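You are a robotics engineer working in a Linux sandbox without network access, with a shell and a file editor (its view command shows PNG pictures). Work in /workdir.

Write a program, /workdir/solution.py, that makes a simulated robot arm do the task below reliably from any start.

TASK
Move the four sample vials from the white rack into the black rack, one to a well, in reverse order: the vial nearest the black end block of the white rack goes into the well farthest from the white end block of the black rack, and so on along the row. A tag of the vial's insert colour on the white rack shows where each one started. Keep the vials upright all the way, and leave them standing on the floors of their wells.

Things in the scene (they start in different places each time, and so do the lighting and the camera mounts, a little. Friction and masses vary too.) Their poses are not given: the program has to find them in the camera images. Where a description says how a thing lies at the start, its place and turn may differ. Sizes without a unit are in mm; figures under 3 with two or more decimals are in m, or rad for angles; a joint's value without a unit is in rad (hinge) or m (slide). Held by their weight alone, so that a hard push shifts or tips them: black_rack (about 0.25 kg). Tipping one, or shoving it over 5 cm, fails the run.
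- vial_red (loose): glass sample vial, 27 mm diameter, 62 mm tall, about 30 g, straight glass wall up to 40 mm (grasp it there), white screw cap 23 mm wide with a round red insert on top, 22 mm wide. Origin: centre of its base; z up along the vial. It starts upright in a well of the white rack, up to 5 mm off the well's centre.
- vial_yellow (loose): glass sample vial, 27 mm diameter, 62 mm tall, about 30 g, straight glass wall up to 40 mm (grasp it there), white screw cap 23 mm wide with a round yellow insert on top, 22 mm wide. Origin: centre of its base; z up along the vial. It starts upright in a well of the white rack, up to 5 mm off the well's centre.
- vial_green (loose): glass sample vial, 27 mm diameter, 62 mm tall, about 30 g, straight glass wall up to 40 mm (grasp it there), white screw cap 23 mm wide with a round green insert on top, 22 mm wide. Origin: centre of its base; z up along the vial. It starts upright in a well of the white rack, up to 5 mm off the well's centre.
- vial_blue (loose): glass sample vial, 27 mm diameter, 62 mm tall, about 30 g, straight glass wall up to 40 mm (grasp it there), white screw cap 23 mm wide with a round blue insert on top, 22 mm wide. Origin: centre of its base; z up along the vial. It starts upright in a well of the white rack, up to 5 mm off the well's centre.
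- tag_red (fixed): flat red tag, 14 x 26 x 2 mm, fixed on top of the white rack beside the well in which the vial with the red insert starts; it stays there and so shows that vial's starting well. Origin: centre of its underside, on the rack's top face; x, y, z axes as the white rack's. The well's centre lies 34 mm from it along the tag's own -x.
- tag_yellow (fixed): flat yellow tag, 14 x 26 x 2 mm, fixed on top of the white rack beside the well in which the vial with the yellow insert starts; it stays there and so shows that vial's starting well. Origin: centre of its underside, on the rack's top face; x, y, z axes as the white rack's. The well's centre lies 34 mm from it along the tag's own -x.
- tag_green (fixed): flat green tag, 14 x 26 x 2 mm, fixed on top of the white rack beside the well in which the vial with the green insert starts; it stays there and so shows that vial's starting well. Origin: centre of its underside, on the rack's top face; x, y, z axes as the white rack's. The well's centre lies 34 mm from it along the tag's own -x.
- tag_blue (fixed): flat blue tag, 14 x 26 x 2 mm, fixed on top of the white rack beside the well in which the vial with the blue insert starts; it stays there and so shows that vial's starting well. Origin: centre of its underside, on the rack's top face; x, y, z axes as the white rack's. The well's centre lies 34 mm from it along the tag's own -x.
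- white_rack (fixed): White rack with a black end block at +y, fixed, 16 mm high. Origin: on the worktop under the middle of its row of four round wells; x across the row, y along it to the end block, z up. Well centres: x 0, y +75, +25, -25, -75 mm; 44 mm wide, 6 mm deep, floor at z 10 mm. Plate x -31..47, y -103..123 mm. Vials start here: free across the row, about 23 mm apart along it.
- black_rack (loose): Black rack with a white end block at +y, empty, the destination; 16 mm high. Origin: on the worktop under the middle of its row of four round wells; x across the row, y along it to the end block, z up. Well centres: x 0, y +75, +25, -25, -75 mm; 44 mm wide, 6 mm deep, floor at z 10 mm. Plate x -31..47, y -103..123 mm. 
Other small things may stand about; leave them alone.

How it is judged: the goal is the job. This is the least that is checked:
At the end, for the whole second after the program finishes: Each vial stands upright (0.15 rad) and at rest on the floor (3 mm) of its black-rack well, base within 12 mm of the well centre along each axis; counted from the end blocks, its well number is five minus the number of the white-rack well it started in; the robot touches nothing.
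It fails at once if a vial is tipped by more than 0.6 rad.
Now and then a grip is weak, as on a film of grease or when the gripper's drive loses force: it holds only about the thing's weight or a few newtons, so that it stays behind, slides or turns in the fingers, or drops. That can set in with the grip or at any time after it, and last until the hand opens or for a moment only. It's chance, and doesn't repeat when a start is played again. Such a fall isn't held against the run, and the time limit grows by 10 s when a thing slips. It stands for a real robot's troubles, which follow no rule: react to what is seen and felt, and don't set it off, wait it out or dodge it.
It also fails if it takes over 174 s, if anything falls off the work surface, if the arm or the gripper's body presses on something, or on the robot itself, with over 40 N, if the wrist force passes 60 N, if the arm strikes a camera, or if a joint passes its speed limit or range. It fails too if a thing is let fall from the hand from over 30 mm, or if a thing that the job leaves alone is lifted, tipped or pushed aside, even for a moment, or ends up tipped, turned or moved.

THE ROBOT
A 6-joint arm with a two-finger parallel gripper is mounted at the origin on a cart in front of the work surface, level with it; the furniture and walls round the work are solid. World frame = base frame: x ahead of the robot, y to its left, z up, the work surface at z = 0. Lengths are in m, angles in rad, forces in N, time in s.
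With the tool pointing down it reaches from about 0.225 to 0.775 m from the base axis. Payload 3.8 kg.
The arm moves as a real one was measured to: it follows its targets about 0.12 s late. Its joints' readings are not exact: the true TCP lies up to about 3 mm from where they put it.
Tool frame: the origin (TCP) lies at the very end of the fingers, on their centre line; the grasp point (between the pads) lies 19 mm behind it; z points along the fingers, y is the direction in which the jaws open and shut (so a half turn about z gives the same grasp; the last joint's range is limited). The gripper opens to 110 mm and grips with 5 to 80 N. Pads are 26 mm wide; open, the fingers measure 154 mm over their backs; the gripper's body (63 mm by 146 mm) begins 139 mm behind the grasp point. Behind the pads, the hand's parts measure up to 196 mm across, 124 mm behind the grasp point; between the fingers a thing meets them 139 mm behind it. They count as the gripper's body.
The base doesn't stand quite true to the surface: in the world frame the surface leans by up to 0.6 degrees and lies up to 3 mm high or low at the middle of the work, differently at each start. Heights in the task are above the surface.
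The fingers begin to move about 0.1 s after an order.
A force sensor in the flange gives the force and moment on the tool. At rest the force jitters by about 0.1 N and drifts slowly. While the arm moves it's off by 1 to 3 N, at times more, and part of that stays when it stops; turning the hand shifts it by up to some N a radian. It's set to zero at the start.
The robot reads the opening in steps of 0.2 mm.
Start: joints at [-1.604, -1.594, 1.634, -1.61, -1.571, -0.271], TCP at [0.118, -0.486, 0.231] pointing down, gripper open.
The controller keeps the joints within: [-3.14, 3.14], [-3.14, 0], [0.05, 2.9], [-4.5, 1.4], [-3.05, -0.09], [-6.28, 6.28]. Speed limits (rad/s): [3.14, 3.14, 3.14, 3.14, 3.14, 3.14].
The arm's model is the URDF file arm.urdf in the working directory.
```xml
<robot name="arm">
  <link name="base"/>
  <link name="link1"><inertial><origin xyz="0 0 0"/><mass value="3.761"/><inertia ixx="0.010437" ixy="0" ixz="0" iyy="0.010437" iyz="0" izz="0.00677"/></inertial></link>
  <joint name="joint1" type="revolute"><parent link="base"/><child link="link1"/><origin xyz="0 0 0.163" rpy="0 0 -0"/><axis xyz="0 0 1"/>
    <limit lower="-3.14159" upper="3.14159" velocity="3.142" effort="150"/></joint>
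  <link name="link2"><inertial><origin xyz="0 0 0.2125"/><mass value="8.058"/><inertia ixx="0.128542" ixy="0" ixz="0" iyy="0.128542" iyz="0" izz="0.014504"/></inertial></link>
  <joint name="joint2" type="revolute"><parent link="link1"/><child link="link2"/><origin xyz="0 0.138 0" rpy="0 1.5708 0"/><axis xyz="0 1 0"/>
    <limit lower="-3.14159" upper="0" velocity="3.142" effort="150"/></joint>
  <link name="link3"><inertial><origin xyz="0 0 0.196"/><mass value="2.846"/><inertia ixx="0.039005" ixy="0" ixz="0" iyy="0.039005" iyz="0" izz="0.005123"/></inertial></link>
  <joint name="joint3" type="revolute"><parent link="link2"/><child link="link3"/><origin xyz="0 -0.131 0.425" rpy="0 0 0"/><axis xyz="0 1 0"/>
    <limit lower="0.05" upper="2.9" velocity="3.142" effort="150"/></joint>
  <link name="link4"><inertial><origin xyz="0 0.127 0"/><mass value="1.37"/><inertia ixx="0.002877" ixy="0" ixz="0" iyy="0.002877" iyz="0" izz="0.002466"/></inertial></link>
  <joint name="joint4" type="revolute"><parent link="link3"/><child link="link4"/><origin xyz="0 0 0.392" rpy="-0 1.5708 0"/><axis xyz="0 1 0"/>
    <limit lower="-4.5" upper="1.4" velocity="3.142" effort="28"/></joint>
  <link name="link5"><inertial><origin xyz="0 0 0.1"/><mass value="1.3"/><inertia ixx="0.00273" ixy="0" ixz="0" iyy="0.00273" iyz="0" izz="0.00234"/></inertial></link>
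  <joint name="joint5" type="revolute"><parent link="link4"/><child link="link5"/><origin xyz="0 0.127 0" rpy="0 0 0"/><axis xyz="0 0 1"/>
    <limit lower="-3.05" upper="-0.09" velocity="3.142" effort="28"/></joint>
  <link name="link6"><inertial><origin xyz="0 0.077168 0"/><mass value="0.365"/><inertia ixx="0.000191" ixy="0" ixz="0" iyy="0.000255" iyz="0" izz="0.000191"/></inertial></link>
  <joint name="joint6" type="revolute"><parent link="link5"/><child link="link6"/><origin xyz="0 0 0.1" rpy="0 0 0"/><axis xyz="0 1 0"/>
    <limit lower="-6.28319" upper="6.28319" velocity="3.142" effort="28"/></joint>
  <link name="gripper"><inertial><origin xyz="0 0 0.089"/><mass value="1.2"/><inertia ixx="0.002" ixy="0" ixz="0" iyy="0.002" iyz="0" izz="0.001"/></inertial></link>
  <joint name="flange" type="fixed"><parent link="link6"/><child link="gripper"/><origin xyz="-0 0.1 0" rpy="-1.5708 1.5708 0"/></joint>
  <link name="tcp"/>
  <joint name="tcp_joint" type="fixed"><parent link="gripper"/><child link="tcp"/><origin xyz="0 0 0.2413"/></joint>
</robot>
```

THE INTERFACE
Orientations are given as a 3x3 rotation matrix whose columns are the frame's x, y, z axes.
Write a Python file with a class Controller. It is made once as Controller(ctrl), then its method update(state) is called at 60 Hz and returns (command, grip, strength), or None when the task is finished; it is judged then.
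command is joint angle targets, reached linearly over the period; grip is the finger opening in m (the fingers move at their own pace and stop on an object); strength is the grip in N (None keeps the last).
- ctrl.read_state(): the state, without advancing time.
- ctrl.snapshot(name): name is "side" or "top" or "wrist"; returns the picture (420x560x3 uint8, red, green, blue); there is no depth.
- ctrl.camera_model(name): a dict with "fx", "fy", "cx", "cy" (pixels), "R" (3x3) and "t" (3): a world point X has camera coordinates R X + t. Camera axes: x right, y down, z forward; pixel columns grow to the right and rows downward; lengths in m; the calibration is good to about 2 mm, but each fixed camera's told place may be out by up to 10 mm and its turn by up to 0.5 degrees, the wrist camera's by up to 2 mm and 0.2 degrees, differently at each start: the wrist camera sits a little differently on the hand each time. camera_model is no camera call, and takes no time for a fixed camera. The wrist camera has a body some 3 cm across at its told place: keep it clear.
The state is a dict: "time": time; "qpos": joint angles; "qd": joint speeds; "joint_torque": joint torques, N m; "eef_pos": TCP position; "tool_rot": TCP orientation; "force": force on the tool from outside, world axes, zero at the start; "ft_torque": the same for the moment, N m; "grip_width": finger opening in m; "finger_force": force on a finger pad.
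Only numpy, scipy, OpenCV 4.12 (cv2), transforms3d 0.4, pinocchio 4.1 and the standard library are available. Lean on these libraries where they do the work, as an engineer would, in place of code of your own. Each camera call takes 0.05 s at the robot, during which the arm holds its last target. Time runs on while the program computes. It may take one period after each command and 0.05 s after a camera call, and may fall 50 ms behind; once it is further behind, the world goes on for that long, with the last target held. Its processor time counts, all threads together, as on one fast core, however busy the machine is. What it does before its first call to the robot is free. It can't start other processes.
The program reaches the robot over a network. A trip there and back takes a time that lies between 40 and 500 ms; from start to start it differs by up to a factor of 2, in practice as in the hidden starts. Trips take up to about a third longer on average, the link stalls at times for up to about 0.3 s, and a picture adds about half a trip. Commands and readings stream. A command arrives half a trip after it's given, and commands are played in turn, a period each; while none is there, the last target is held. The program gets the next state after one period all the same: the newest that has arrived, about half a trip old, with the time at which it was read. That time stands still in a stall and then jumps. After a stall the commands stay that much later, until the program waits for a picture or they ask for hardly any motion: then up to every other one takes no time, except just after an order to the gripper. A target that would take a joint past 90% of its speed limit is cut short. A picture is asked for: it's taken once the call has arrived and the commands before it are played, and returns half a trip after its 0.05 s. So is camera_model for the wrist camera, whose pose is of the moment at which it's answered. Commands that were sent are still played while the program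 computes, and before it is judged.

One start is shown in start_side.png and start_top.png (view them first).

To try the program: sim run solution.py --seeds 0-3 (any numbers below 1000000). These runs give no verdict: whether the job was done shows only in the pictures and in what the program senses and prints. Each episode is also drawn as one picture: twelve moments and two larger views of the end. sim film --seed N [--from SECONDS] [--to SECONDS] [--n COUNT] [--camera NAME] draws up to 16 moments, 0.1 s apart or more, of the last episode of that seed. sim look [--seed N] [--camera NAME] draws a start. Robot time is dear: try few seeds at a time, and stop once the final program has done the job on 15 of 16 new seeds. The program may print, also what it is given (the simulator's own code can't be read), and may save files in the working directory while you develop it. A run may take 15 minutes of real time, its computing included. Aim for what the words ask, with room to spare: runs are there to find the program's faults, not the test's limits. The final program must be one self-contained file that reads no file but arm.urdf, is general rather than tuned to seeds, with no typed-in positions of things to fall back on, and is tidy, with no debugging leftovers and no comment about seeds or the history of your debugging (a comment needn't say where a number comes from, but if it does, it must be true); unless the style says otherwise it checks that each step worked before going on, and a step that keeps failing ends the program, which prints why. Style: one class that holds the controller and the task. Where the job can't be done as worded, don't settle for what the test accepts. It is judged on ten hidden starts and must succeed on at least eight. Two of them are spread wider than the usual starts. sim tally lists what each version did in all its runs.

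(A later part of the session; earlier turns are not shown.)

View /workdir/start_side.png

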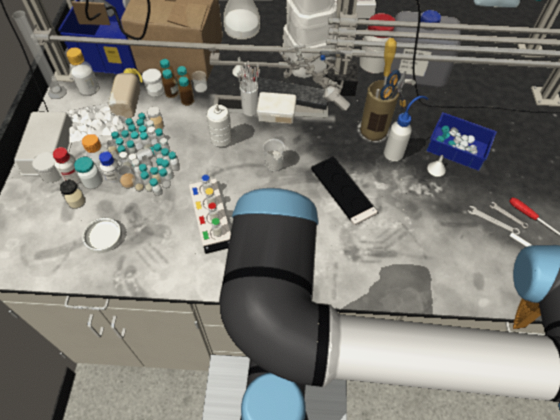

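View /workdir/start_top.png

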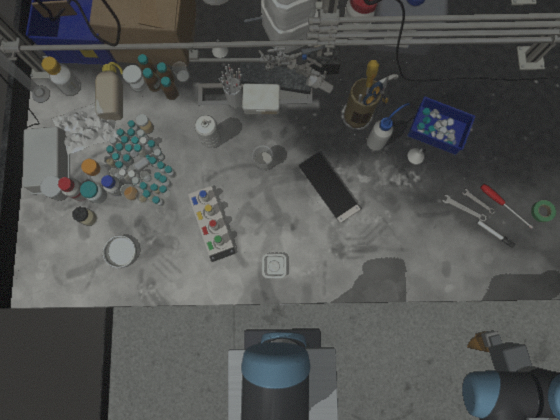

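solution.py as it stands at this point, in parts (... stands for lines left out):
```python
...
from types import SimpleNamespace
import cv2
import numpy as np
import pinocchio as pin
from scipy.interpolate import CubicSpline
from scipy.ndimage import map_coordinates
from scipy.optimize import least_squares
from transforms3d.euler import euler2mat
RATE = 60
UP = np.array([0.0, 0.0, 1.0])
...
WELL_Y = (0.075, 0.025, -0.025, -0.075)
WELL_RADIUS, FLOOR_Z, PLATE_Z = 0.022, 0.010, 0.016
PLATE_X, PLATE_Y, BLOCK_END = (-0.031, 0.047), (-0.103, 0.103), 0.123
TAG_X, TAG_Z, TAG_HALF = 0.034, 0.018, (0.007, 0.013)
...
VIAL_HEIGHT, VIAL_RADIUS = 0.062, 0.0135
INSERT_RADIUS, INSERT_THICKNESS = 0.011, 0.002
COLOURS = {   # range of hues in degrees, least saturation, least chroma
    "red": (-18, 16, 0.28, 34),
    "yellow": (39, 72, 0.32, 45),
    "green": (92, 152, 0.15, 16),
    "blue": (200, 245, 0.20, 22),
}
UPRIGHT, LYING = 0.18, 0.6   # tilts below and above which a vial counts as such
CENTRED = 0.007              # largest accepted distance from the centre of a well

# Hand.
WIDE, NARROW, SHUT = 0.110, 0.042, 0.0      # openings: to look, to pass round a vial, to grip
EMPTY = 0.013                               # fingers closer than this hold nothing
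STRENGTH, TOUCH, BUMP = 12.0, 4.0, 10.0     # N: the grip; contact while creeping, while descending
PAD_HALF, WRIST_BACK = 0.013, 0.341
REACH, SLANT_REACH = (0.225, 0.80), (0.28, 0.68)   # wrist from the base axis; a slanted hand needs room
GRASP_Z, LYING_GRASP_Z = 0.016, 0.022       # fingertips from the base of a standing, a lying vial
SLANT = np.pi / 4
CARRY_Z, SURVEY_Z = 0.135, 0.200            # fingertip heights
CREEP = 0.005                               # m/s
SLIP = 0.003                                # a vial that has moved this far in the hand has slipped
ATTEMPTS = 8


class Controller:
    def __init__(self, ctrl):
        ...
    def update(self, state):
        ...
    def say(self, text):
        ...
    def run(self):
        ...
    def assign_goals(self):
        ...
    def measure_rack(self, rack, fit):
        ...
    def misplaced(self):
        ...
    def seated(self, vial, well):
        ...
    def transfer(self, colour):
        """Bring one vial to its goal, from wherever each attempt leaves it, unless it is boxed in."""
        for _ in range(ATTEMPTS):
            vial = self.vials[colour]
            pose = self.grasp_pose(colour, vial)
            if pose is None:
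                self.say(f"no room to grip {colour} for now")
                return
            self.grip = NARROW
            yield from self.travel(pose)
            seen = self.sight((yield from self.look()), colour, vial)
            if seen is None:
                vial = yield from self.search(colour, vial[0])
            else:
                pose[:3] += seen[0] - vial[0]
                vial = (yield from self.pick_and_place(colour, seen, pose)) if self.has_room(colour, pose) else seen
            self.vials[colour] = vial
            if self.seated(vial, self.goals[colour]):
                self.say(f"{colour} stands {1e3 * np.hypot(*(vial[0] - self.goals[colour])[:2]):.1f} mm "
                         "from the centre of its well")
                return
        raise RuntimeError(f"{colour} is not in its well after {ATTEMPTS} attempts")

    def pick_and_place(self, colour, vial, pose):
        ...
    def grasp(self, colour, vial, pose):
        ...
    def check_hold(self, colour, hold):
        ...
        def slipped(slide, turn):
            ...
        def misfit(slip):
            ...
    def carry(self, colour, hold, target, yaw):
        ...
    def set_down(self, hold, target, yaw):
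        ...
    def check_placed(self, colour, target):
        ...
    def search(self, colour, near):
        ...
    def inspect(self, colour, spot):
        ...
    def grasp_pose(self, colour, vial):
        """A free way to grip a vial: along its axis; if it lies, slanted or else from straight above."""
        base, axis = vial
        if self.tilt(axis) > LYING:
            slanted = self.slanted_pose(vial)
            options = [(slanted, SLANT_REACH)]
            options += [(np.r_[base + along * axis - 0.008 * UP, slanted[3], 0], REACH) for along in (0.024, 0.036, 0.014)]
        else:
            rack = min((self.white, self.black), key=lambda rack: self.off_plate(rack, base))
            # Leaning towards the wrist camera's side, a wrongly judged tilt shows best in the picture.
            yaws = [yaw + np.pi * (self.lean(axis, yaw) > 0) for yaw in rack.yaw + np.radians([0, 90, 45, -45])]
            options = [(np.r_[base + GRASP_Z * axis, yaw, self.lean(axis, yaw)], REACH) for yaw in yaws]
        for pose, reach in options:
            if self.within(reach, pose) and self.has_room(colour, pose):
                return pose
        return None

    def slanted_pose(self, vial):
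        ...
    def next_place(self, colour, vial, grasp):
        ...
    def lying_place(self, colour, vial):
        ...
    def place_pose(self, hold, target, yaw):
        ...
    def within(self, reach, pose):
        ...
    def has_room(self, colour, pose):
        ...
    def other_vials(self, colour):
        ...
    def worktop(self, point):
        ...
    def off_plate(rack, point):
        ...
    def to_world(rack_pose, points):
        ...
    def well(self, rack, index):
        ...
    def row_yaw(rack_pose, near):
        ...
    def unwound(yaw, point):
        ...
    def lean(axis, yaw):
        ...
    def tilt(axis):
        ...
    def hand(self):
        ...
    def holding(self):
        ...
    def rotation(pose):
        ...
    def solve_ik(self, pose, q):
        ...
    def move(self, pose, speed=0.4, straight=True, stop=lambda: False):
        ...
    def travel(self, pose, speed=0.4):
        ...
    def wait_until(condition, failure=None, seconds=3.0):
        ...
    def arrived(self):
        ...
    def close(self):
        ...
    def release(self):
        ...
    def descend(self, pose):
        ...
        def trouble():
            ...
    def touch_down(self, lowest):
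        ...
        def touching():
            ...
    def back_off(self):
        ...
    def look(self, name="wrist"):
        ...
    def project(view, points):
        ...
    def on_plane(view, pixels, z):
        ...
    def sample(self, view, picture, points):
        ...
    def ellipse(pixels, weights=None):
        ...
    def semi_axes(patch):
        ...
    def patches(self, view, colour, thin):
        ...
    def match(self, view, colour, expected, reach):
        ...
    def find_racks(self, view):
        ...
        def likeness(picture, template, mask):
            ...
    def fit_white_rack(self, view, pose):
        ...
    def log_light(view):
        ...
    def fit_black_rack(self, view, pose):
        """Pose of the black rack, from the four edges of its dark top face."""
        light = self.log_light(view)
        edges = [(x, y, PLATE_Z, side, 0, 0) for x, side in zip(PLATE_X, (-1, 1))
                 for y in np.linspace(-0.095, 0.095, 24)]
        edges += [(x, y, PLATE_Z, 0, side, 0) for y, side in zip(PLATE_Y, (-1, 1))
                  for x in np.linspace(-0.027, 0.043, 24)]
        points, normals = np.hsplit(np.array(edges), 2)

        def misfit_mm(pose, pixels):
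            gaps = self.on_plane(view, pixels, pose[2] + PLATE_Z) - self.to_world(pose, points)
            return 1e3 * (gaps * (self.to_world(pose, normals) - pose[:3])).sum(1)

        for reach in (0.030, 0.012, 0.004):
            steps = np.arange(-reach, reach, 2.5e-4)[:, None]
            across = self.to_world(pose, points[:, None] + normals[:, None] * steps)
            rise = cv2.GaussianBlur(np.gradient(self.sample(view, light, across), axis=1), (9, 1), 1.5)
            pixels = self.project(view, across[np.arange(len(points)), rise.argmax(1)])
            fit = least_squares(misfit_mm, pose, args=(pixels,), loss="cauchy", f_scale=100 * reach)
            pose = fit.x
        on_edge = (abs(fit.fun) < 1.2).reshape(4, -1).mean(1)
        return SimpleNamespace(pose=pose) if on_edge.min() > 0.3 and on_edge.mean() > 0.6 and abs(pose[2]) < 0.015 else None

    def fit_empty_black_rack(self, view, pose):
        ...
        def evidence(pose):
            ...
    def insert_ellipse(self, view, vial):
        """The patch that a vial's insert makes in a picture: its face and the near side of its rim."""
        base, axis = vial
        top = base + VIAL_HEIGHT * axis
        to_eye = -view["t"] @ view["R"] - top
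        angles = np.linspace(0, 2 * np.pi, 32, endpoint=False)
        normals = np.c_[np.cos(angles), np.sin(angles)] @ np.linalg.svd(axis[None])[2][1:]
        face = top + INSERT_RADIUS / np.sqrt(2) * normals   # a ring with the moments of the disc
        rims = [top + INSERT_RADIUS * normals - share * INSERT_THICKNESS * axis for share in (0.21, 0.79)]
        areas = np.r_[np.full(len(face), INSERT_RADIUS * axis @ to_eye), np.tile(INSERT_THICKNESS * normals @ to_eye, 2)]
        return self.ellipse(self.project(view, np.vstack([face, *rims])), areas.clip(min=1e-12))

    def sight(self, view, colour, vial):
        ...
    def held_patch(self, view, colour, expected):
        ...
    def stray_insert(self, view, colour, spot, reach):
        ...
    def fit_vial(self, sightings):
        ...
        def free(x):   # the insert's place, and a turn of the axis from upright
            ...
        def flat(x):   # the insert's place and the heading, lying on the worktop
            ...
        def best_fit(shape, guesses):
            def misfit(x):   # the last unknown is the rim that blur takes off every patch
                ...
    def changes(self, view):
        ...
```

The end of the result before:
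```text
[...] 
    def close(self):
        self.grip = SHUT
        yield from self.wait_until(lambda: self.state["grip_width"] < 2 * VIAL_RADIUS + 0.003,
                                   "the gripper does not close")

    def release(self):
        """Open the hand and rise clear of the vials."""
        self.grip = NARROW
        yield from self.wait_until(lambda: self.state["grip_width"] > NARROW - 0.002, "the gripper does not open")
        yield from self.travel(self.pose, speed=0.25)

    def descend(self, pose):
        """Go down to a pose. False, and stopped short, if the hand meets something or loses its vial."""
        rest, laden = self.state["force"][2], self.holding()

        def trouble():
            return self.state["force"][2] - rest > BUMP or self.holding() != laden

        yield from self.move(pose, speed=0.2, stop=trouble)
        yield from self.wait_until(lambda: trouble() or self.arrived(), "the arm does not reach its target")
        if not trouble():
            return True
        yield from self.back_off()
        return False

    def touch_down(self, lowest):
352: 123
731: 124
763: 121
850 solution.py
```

```bash
cd /workdir; python3 - <<'E'
exec(open('dev/ed.py').read())
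rep('''                pose[:3] += seen[0] - vial[0]
                vial = (yield from self.pick_and_place(colour, seen, pose)) if self.has_room(colour, pose) else seen
''','''                pose[:3] += seen[0] - vial[0]
                vial = seen
                if not self.seated(vial, self.goals[colour]) and self.has_room(colour, pose):
                    vial = yield from self.pick_and_place(colour, vial, pose)
''')
rep('''            options += [(np.r_[base + along * axis - 0.008 * UP, slanted[3], 0], REACH) for along in (0.024, 0.036, 0.014)]
''','''            options += [(np.r_[base + along * axis - 0.008 * UP, slanted[3], 0], REACH)
                        for along in (0.024, 0.036, 0.014)]
''')
rep('''        return SimpleNamespace(pose=pose) if on_edge.min() > 0.3 and on_edge.mean() > 0.6 and abs(pose[2]) < 0.015 else None
''','''        if on_edge.min() < 0.3 or on_edge.mean() < 0.6 or abs(pose[2]) > 0.015:
            return None
        return SimpleNamespace(pose=pose)
''')
rep('''        areas = np.r_[np.full(len(face), INSERT_RADIUS * axis @ to_eye), np.tile(INSERT_THICKNESS * normals @ to_eye, 2)]
''','''        areas = np.r_[np.full(len(face), INSERT_RADIUS * axis @ to_eye),
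                      np.tile(INSERT_THICKNESS * normals @ to_eye, 2)]
''')
rep('''PAD_HALF, WRIST_BACK = 0.013, 0.341
''','''PAD_HALF, WRIST_BACK = 0.013, 0.341         # half a pad's width; fingertips to the wrist's centre
''')
rep('''SLANT = np.pi / 4
''','''SLANT = np.pi / 4                           # lean of the hand that grips a lying vial to stand it up
''')
save()
E
for s in 15 205 298 302 257; do sim run solution.py --seeds $s | grep -v '1 run'; done
```

```text
seed 15: ran (82.16 s, 0.79 s of it while the program computed)
  peaks (forces smoothed over 0.04 s; joint_speed as a share of its limit): {'wrist_N': 13.37, 'joint_speed': 0.48}
  printed:
    [ 10.9 s] order from the end block: green, red, blue, yellow
    [ 26.1 s] green stands 2.0 mm from the centre of its well
    [ 43.6 s] red stands 1.8 mm from the centre of its well
    [ 61.3 s] blue stands 1.8 mm from the centre of its well
    [ 79.4 s] yellow stands 1.5 mm from the centre of its well
    [ 80.7 s] done: all four vials stand in their wells
seed 15 drawn, picture: /workdir/pics/film_25_15.png
seed 205: ran (73.03 s, 0.88 s of it while the program computed)
  peaks (forces smoothed over 0.04 s; joint_speed as a share of its limit): {'wrist_N': 18.19, 'joint_speed': 0.7}
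  printed:
    [ 10.3 s] order from the end block: yellow, green, red, blue
    [ 24.3 s] yellow stands 1.1 mm from the centre of its well
    [ 39.2 s] green stands 1.3 mm from the centre of its well
    [ 54.5 s] red stands 1.2 mm from the centre of its well
    [ 70.3 s] blue stands 1.5 mm from the centre of its well
    [ 71.6 s] done: all four vials stand in their wells
seed 205 drawn, picture: /workdir/pics/film_26_205.png
seed 298: ran (70.02 s, 0.68 s of it while the program computed)
  peaks (forces smoothed over 0.04 s; joint_speed as a share of its limit): {'wrist_N': 12.21, 'joint_speed': 0.47}
  printed:
    [ 10.4 s] order from the end block: blue, yellow, green, red
    [ 23.9 s] blue stands 1.9 mm from the centre of its well
    [ 38.6 s] yellow stands 1.6 mm from the centre of its well
    [ 53.1 s] green stands 1.5 mm from the centre of its well
    [ 67.4 s] red stands 1.7 mm from the centre of its well
    [ 68.6 s] done: all four vials stand in their wells
seed 298 drawn, picture: /workdir/pics/film_27_298.png
seed 302: ran (85.58 s, 0.63 s of it while the program computed)
  peaks (forces smoothed over 0.04 s; joint_speed as a share of its limit): {'wrist_N': 20.53, 'joint_speed': 0.58}
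  printed:
    [ 11.8 s] order from the end block: blue, yellow, red, green
    [ 28.0 s] blue stands 0.7 mm from the centre of its well
    [ 40.8 s] yellow has slid 3 mm and turned 0.00 rad in the fingers
    [ 45.9 s] yellow stands 0.7 mm from the centre of its well
    [ 64.0 s] red stands 0.9 mm from the centre of its well
    [ 82.7 s] green stands 0.5 mm from the centre of its well
    [ 84.1 s] done: all four vials stand in their wells
seed 302 drawn, picture: /workdir/pics/film_28_302.png
seed 257: ran (85.34 s, 0.95 s of it while the program computed)
  peaks (forces smoothed over 0.04 s; joint_speed as a share of its limit): {'wrist_N': 17.58, 'joint_speed': 0.66}
  printed:
    [ 12.6 s] order from the end block: red, yellow, blue, green
    [ 28.4 s] red stands 0.8 mm from the centre of its well
    [ 46.2 s] yellow stands 0.4 mm from the centre of its well
    [ 64.2 s] blue stands 0.6 mm from the centre of its well
    [ 82.5 s] green stands 1.4 mm from the centre of its well
    [ 83.9 s] done: all four vials stand in their wells
seed 257 drawn, picture: /workdir/pics/film_29_257.png
```

View /workdir/pics/film_25_15.png

```bash
cd /workdir; sim run solution.py --seeds 1000-1005 | grep -v 'stands\|order'
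```

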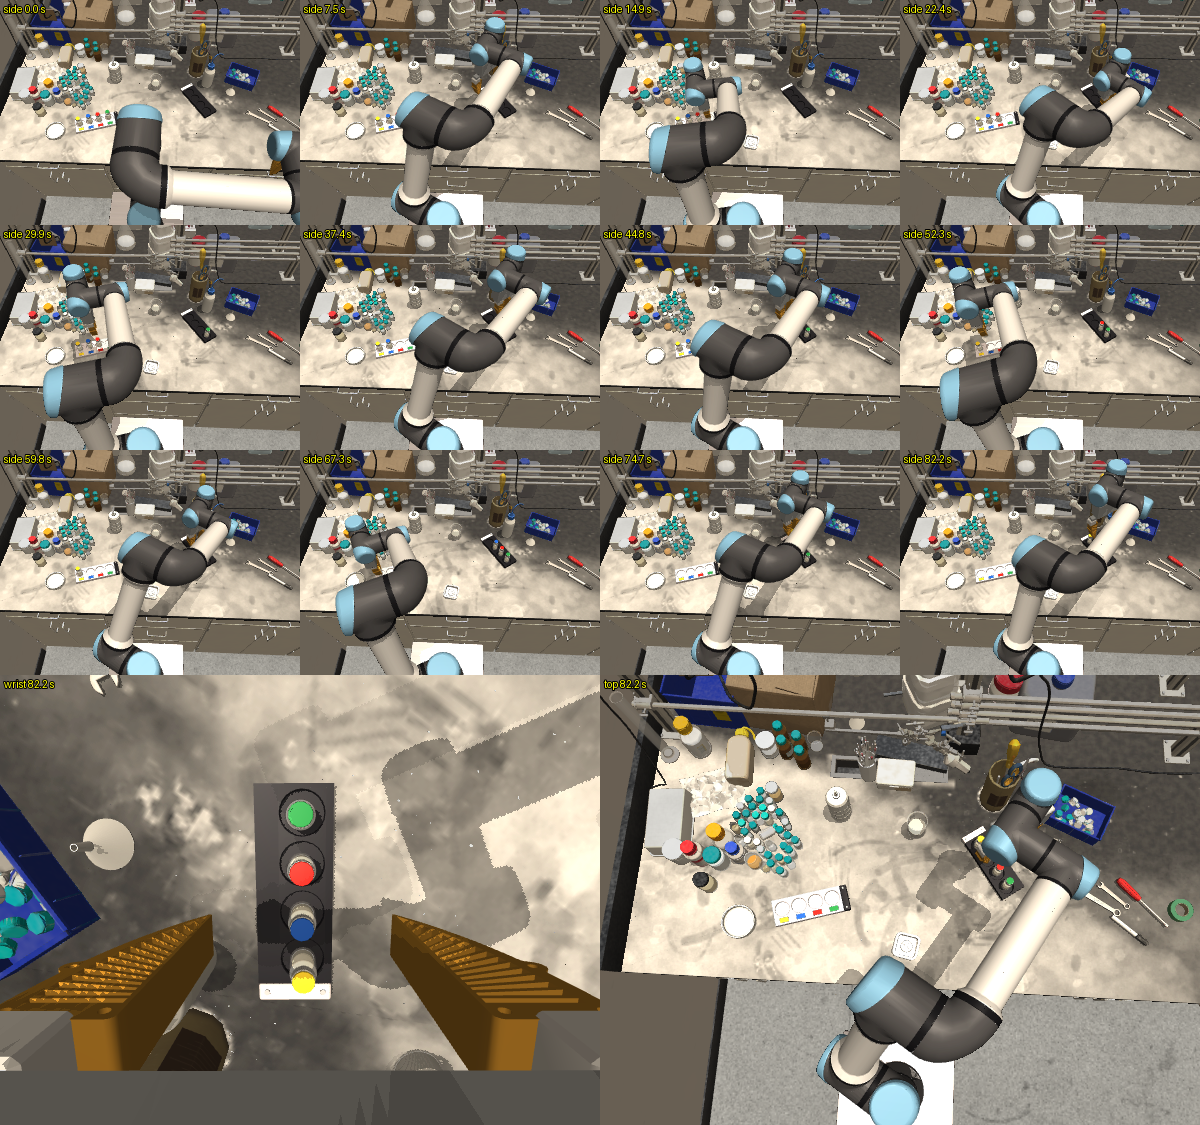

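```text
seed 1000: ran (70.93 s, 0.78 s of it while the program computed)
  peaks (forces smoothed over 0.04 s; joint_speed as a share of its limit): {'wrist_N': 16.06, 'joint_speed': 0.57}
  printed:
    [ 63.6 s] blue has slid 4 mm and turned 0.00 rad in the fingers
    [ 69.5 s] done: all four vials stand in their wells
seed 1001: ran (84.68 s, 0.55 s of it while the program computed)
  peaks (forces smoothed over 0.04 s; joint_speed as a share of its limit): {'wrist_N': 19.81, 'joint_speed': 0.7}
  printed:
    [ 31.1 s] yellow has slid 3 mm and turned 0.00 rad in the fingers
    [ 32.9 s] yellow has slid 3 mm and turned 0.00 rad in the fingers
    [ 36.4 s] yellow has slid 3 mm and turned 0.00 rad in the fingers
    [ 47.4 s] red has slid 14 mm and turned 0.00 rad in the fingers
    [ 47.4 s] the grip on red is not sound; putting it back to grip it anew
    [ 83.2 s] done: all four vials stand in their wells
seed 1002: ran (87.65 s, 1.06 s of it while the program computed)
  peaks (forces smoothed over 0.04 s; joint_speed as a share of its limit): {'wrist_N': 20.78, 'joint_speed': 0.7}
  printed:
    [ 86.2 s] done: all four vials stand in their wells
seed 1003: ran (77.49 s, 0.69 s of it while the program computed)
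  peaks (forces smoothed over 0.04 s; joint_speed as a share of its limit): {'wrist_N': 15.0, 'joint_speed': 0.7}
  printed:
    [ 76.1 s] done: all four vials stand in their wells
seed 1004: ran (77.86 s, 0.93 s of it while the program computed)
  peaks (forces smoothed over 0.04 s; joint_speed as a share of its limit): {'wrist_N': 15.46, 'joint_speed': 0.7}
  printed:
    [ 76.5 s] done: all four vials stand in their wells
seed 1005: ran (73.86 s, 1.15 s of it while the program computed)
  peaks (forces smoothed over 0.04 s; joint_speed as a share of its limit): {'wrist_N': 13.49, 'joint_speed': 0.7}
  printed:
    [ 44.2 s] red has slid 12 mm and turned 0.00 rad in the fingers
    [ 44.2 s] the grip on red is not sound; putting it back to grip it anew
    [ 72.5 s] done: all four vials stand in their wells
seed 1000 drawn, picture: /workdir/pics/film_35_1000.png
seed 1001 drawn, picture: /workdir/pics/film_35_1001.png
seed 1002 drawn, picture: /workdir/pics/film_35_1002.png
seed 1003 drawn, picture: /workdir/pics/film_35_1003.png
seed 1004 drawn, picture: /workdir/pics/film_35_1004.png
seed 1005 drawn, picture: /workdir/pics/film_35_1005.png
6 run
```

```bash
cd /workdir; sim run solution.py --seeds 1006-1011 | grep -v 'order'; sim tally; python3 - <<'E'
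import cv2,glob,numpy as np,os
ims=[]
for s in [205,298,302,257]+list(range(1000,1012)):
    f=max(glob.glob(f'pics/film_*_{s}.png'),key=os.path.getmtime); im=cv2.imread(f)[675:]
    a=np.hstack([im[60:360,200:400],im[100:400,720:1060]]); cv2.putText(a,str(s),(3,20),0,.6,(0,255,255),2); ims.append(a)
cv2.imwrite('m.png',np.vstack([np.hstack(ims[4*i:4*i+4]) for i in range(4)]))
E
```

View /workdir/m.png

```text
seed 1006: ran (92.8 s, 1.08 s of it while the program computed)
  peaks (forces smoothed over 0.04 s; joint_speed as a share of its limit): {'wrist_N': 19.34, 'joint_speed': 0.47}
  printed:
    [ 29.2 s] green stands 0.3 mm from the centre of its well
    [ 36.1 s] blue has slid 12 mm and turned 0.00 rad in the fingers
    [ 36.1 s] the grip on blue is not sound; putting it back to grip it anew
    [ 53.5 s] blue stands 1.0 mm from the centre of its well
    [ 71.7 s] yellow stands 1.2 mm from the centre of its well
    [ 89.9 s] red stands 1.4 mm from the centre of its well
    [ 91.4 s] done: all four vials stand in their wells
seed 1007: ran (81.65 s, 0.92 s of it while the program computed)
  peaks (forces smoothed over 0.04 s; joint_speed as a share of its limit): {'wrist_N': 18.82, 'joint_speed': 0.65}
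  printed:
    [ 26.5 s] yellow stands 0.7 mm from the centre of its well
    [ 32.5 s] green has slid 12 mm and turned 0.00 rad in the fingers
    [ 32.5 s] the grip on green is not sound; putting it back to grip it anew
    [ 48.9 s] green stands 1.1 mm from the centre of its well
    [ 64.3 s] blue stands 1.2 mm from the centre of its well
    [ 78.8 s] red stands 1.4 mm from the centre of its well
    [ 80.2 s] done: all four vials stand in their wells
seed 1008: ran (77.74 s, 0.95 s of it while the program computed)
  peaks (forces smoothed over 0.04 s; joint_speed as a share of its limit): {'wrist_N': 13.06, 'joint_speed': 0.67}
  printed:
    [ 26.0 s] green stands 0.9 mm from the centre of its well
    [ 42.1 s] red stands 0.4 mm from the centre of its well
    [ 58.0 s] yellow stands 0.7 mm from the centre of its well
    [ 75.1 s] blue stands 0.7 mm from the centre of its well
    [ 76.4 s] done: all four vials stand in their wells
seed 1009: ran (78.85 s, 0.91 s of it while the program computed)
  peaks (forces smoothed over 0.04 s; joint_speed as a share of its limit): {'wrist_N': 18.58, 'joint_speed': 0.7}
  printed:
    [ 27.3 s] blue stands 1.7 mm from the centre of its well
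    [ 44.2 s] yellow stands 1.5 mm from the centre of its well
    [ 60.3 s] red stands 1.7 mm from the centre of its well
    [ 76.0 s] green stands 2.0 mm from the centre of its well
    [ 77.4 s] done: all four vials stand in their wells
seed 1010: ran (86.03 s, 0.83 s of it while the program computed)
  peaks (forces smoothed over 0.04 s; joint_speed as a share of its limit): {'wrist_N': 20.01, 'joint_speed': 0.67}
  printed:
    [ 28.5 s] yellow stands 0.1 mm from the centre of its well
    [ 46.8 s] red stands 0.1 mm from the centre of its well
    [ 64.8 s] green stands 0.4 mm from the centre of its well
    [ 83.1 s] blue stands 0.6 mm from the centre of its well
    [ 84.5 s] done: all four vials stand in their wells
seed 1011: ran (80.48 s, 0.82 s of it while the program computed)
  peaks (forces smoothed over 0.04 s; joint_speed as a share of its limit): {'wrist_N': 22.4, 'joint_speed': 0.68}
  printed:
    [ 27.3 s] blue stands 0.4 mm from the centre of its well
    [ 44.4 s] red stands 0.4 mm from the centre of its well
    [ 61.1 s] yellow stands 0.7 mm from the centre of its well
    [ 77.6 s] green stands 0.8 mm from the centre of its well
    [ 79.0 s] done: all four vials stand in their wells
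seed 1006 drawn, picture: /workdir/pics/film_41_1006.png
seed 1007 drawn, picture: /workdir/pics/film_41_1007.png
seed 1008 drawn, picture: /workdir/pics/film_41_1008.png
seed 1009 drawn, picture: /workdir/pics/film_41_1009.png
seed 1010 drawn, picture: /workdir/pics/film_41_1010.png
seed 1011 drawn, picture: /workdir/pics/film_41_1011.png
6 run
version 1, dev/probe0.py: 1 runs, on seeds 1; peak wrist force 0 N, highest fall 0 mm, largest shift of a thing to be left alone 0 mm
version 2, dev/probe1.py: 2 runs, on seeds 15,20; peak wrist force 3 N, highest fall 0 mm, largest shift of a thing to be left alone 0 mm
version 3, dev/logged.py: 2 runs, on seeds 0-1; peak wrist force 14 N, highest fall 0 mm, largest shift of a thing to be left alone 0 mm
version 4, dev/logged.py: 1 runs, on seeds 3; peak wrist force 2 N, highest fall 89 mm, largest shift of a thing to be left alone 0 mm
version 5, dev/logged.py: 1 runs, on seeds 3; peak wrist force 16 N, highest fall 100 mm, largest shift of a thing to be left alone 0 mm
version 6, dev/logged.py: 1 runs, on seeds 3; peak wrist force 20 N, highest fall 85 mm, largest shift of a thing to be left alone 0 mm
version 7, dev/logged.py: 6 runs, on seeds 100-105; peak wrist force 22 N, highest fall 1 mm, largest shift of a thing to be left alone 0 mm
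version 8, dev/logged.py: 2 runs, on seeds 106-107; peak wrist force 35 N, highest fall 88 mm, largest shift of a thing to be left alone 0 mm
version 9, dev/logged.py: 1 runs, on seeds 108; peak wrist force 2 N, highest fall 80 mm, largest shift of a thing to be left alone 0 mm
version 10, dev/logged.py: 1 runs, on seeds 108; peak wrist force 23 N, highest fall 79 mm, largest shift of a thing to be left alone 0 mm
version 11, dev/logged.py: 6 runs, on seeds 110-115; peak wrist force 18 N, highest fall 0 mm, largest shift of a thing to be left alone 0 mm
version 12, solution.py as it stands: 17 runs, on seeds 15,205,257,298,302,1000-1011; peak wrist force 22 N, highest fall 0 mm, largest shift of a thing to be left alone 0 mm
```

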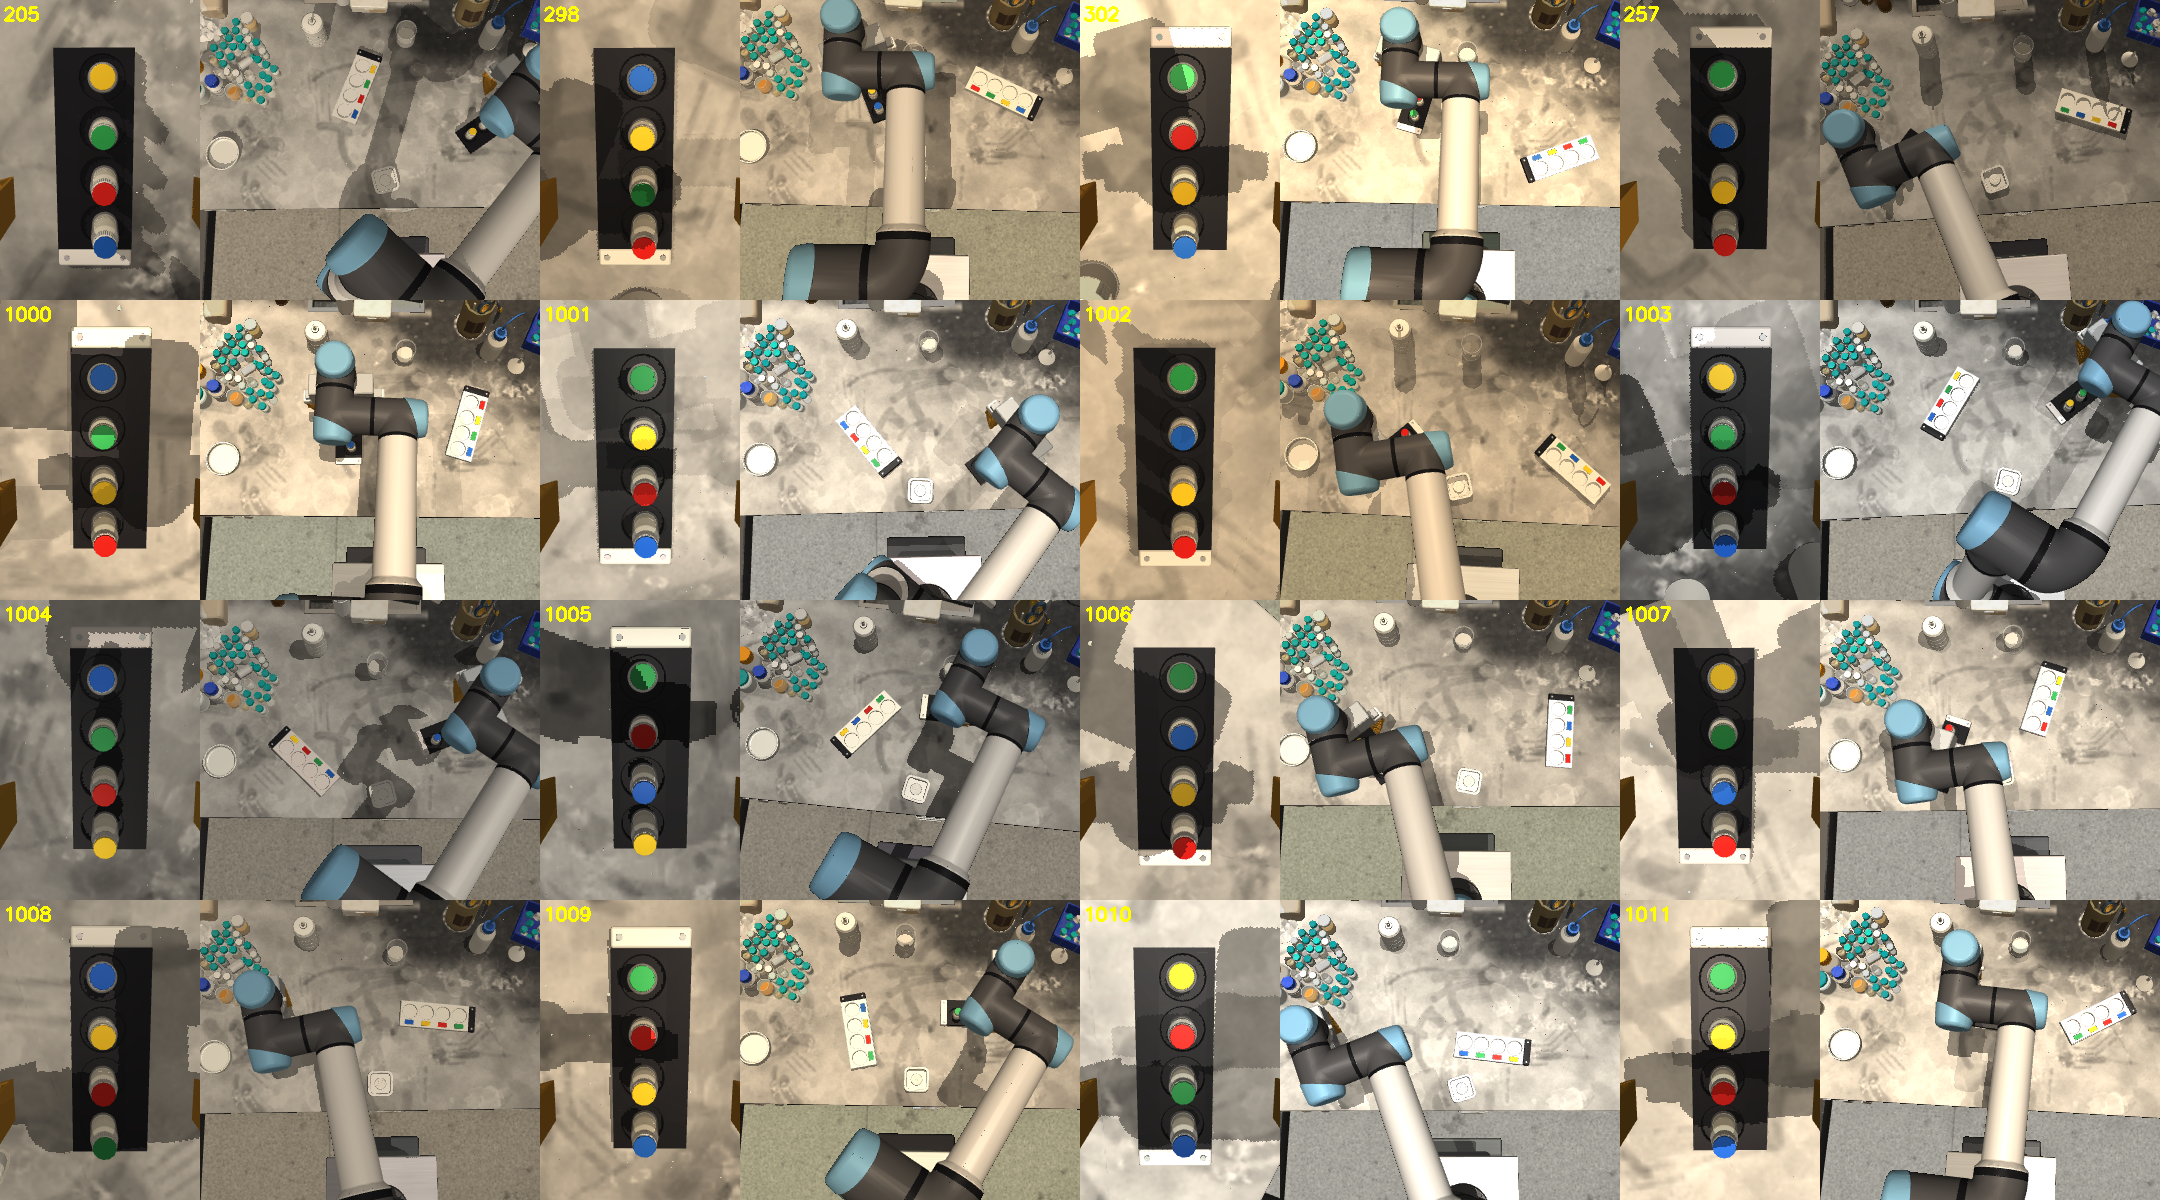

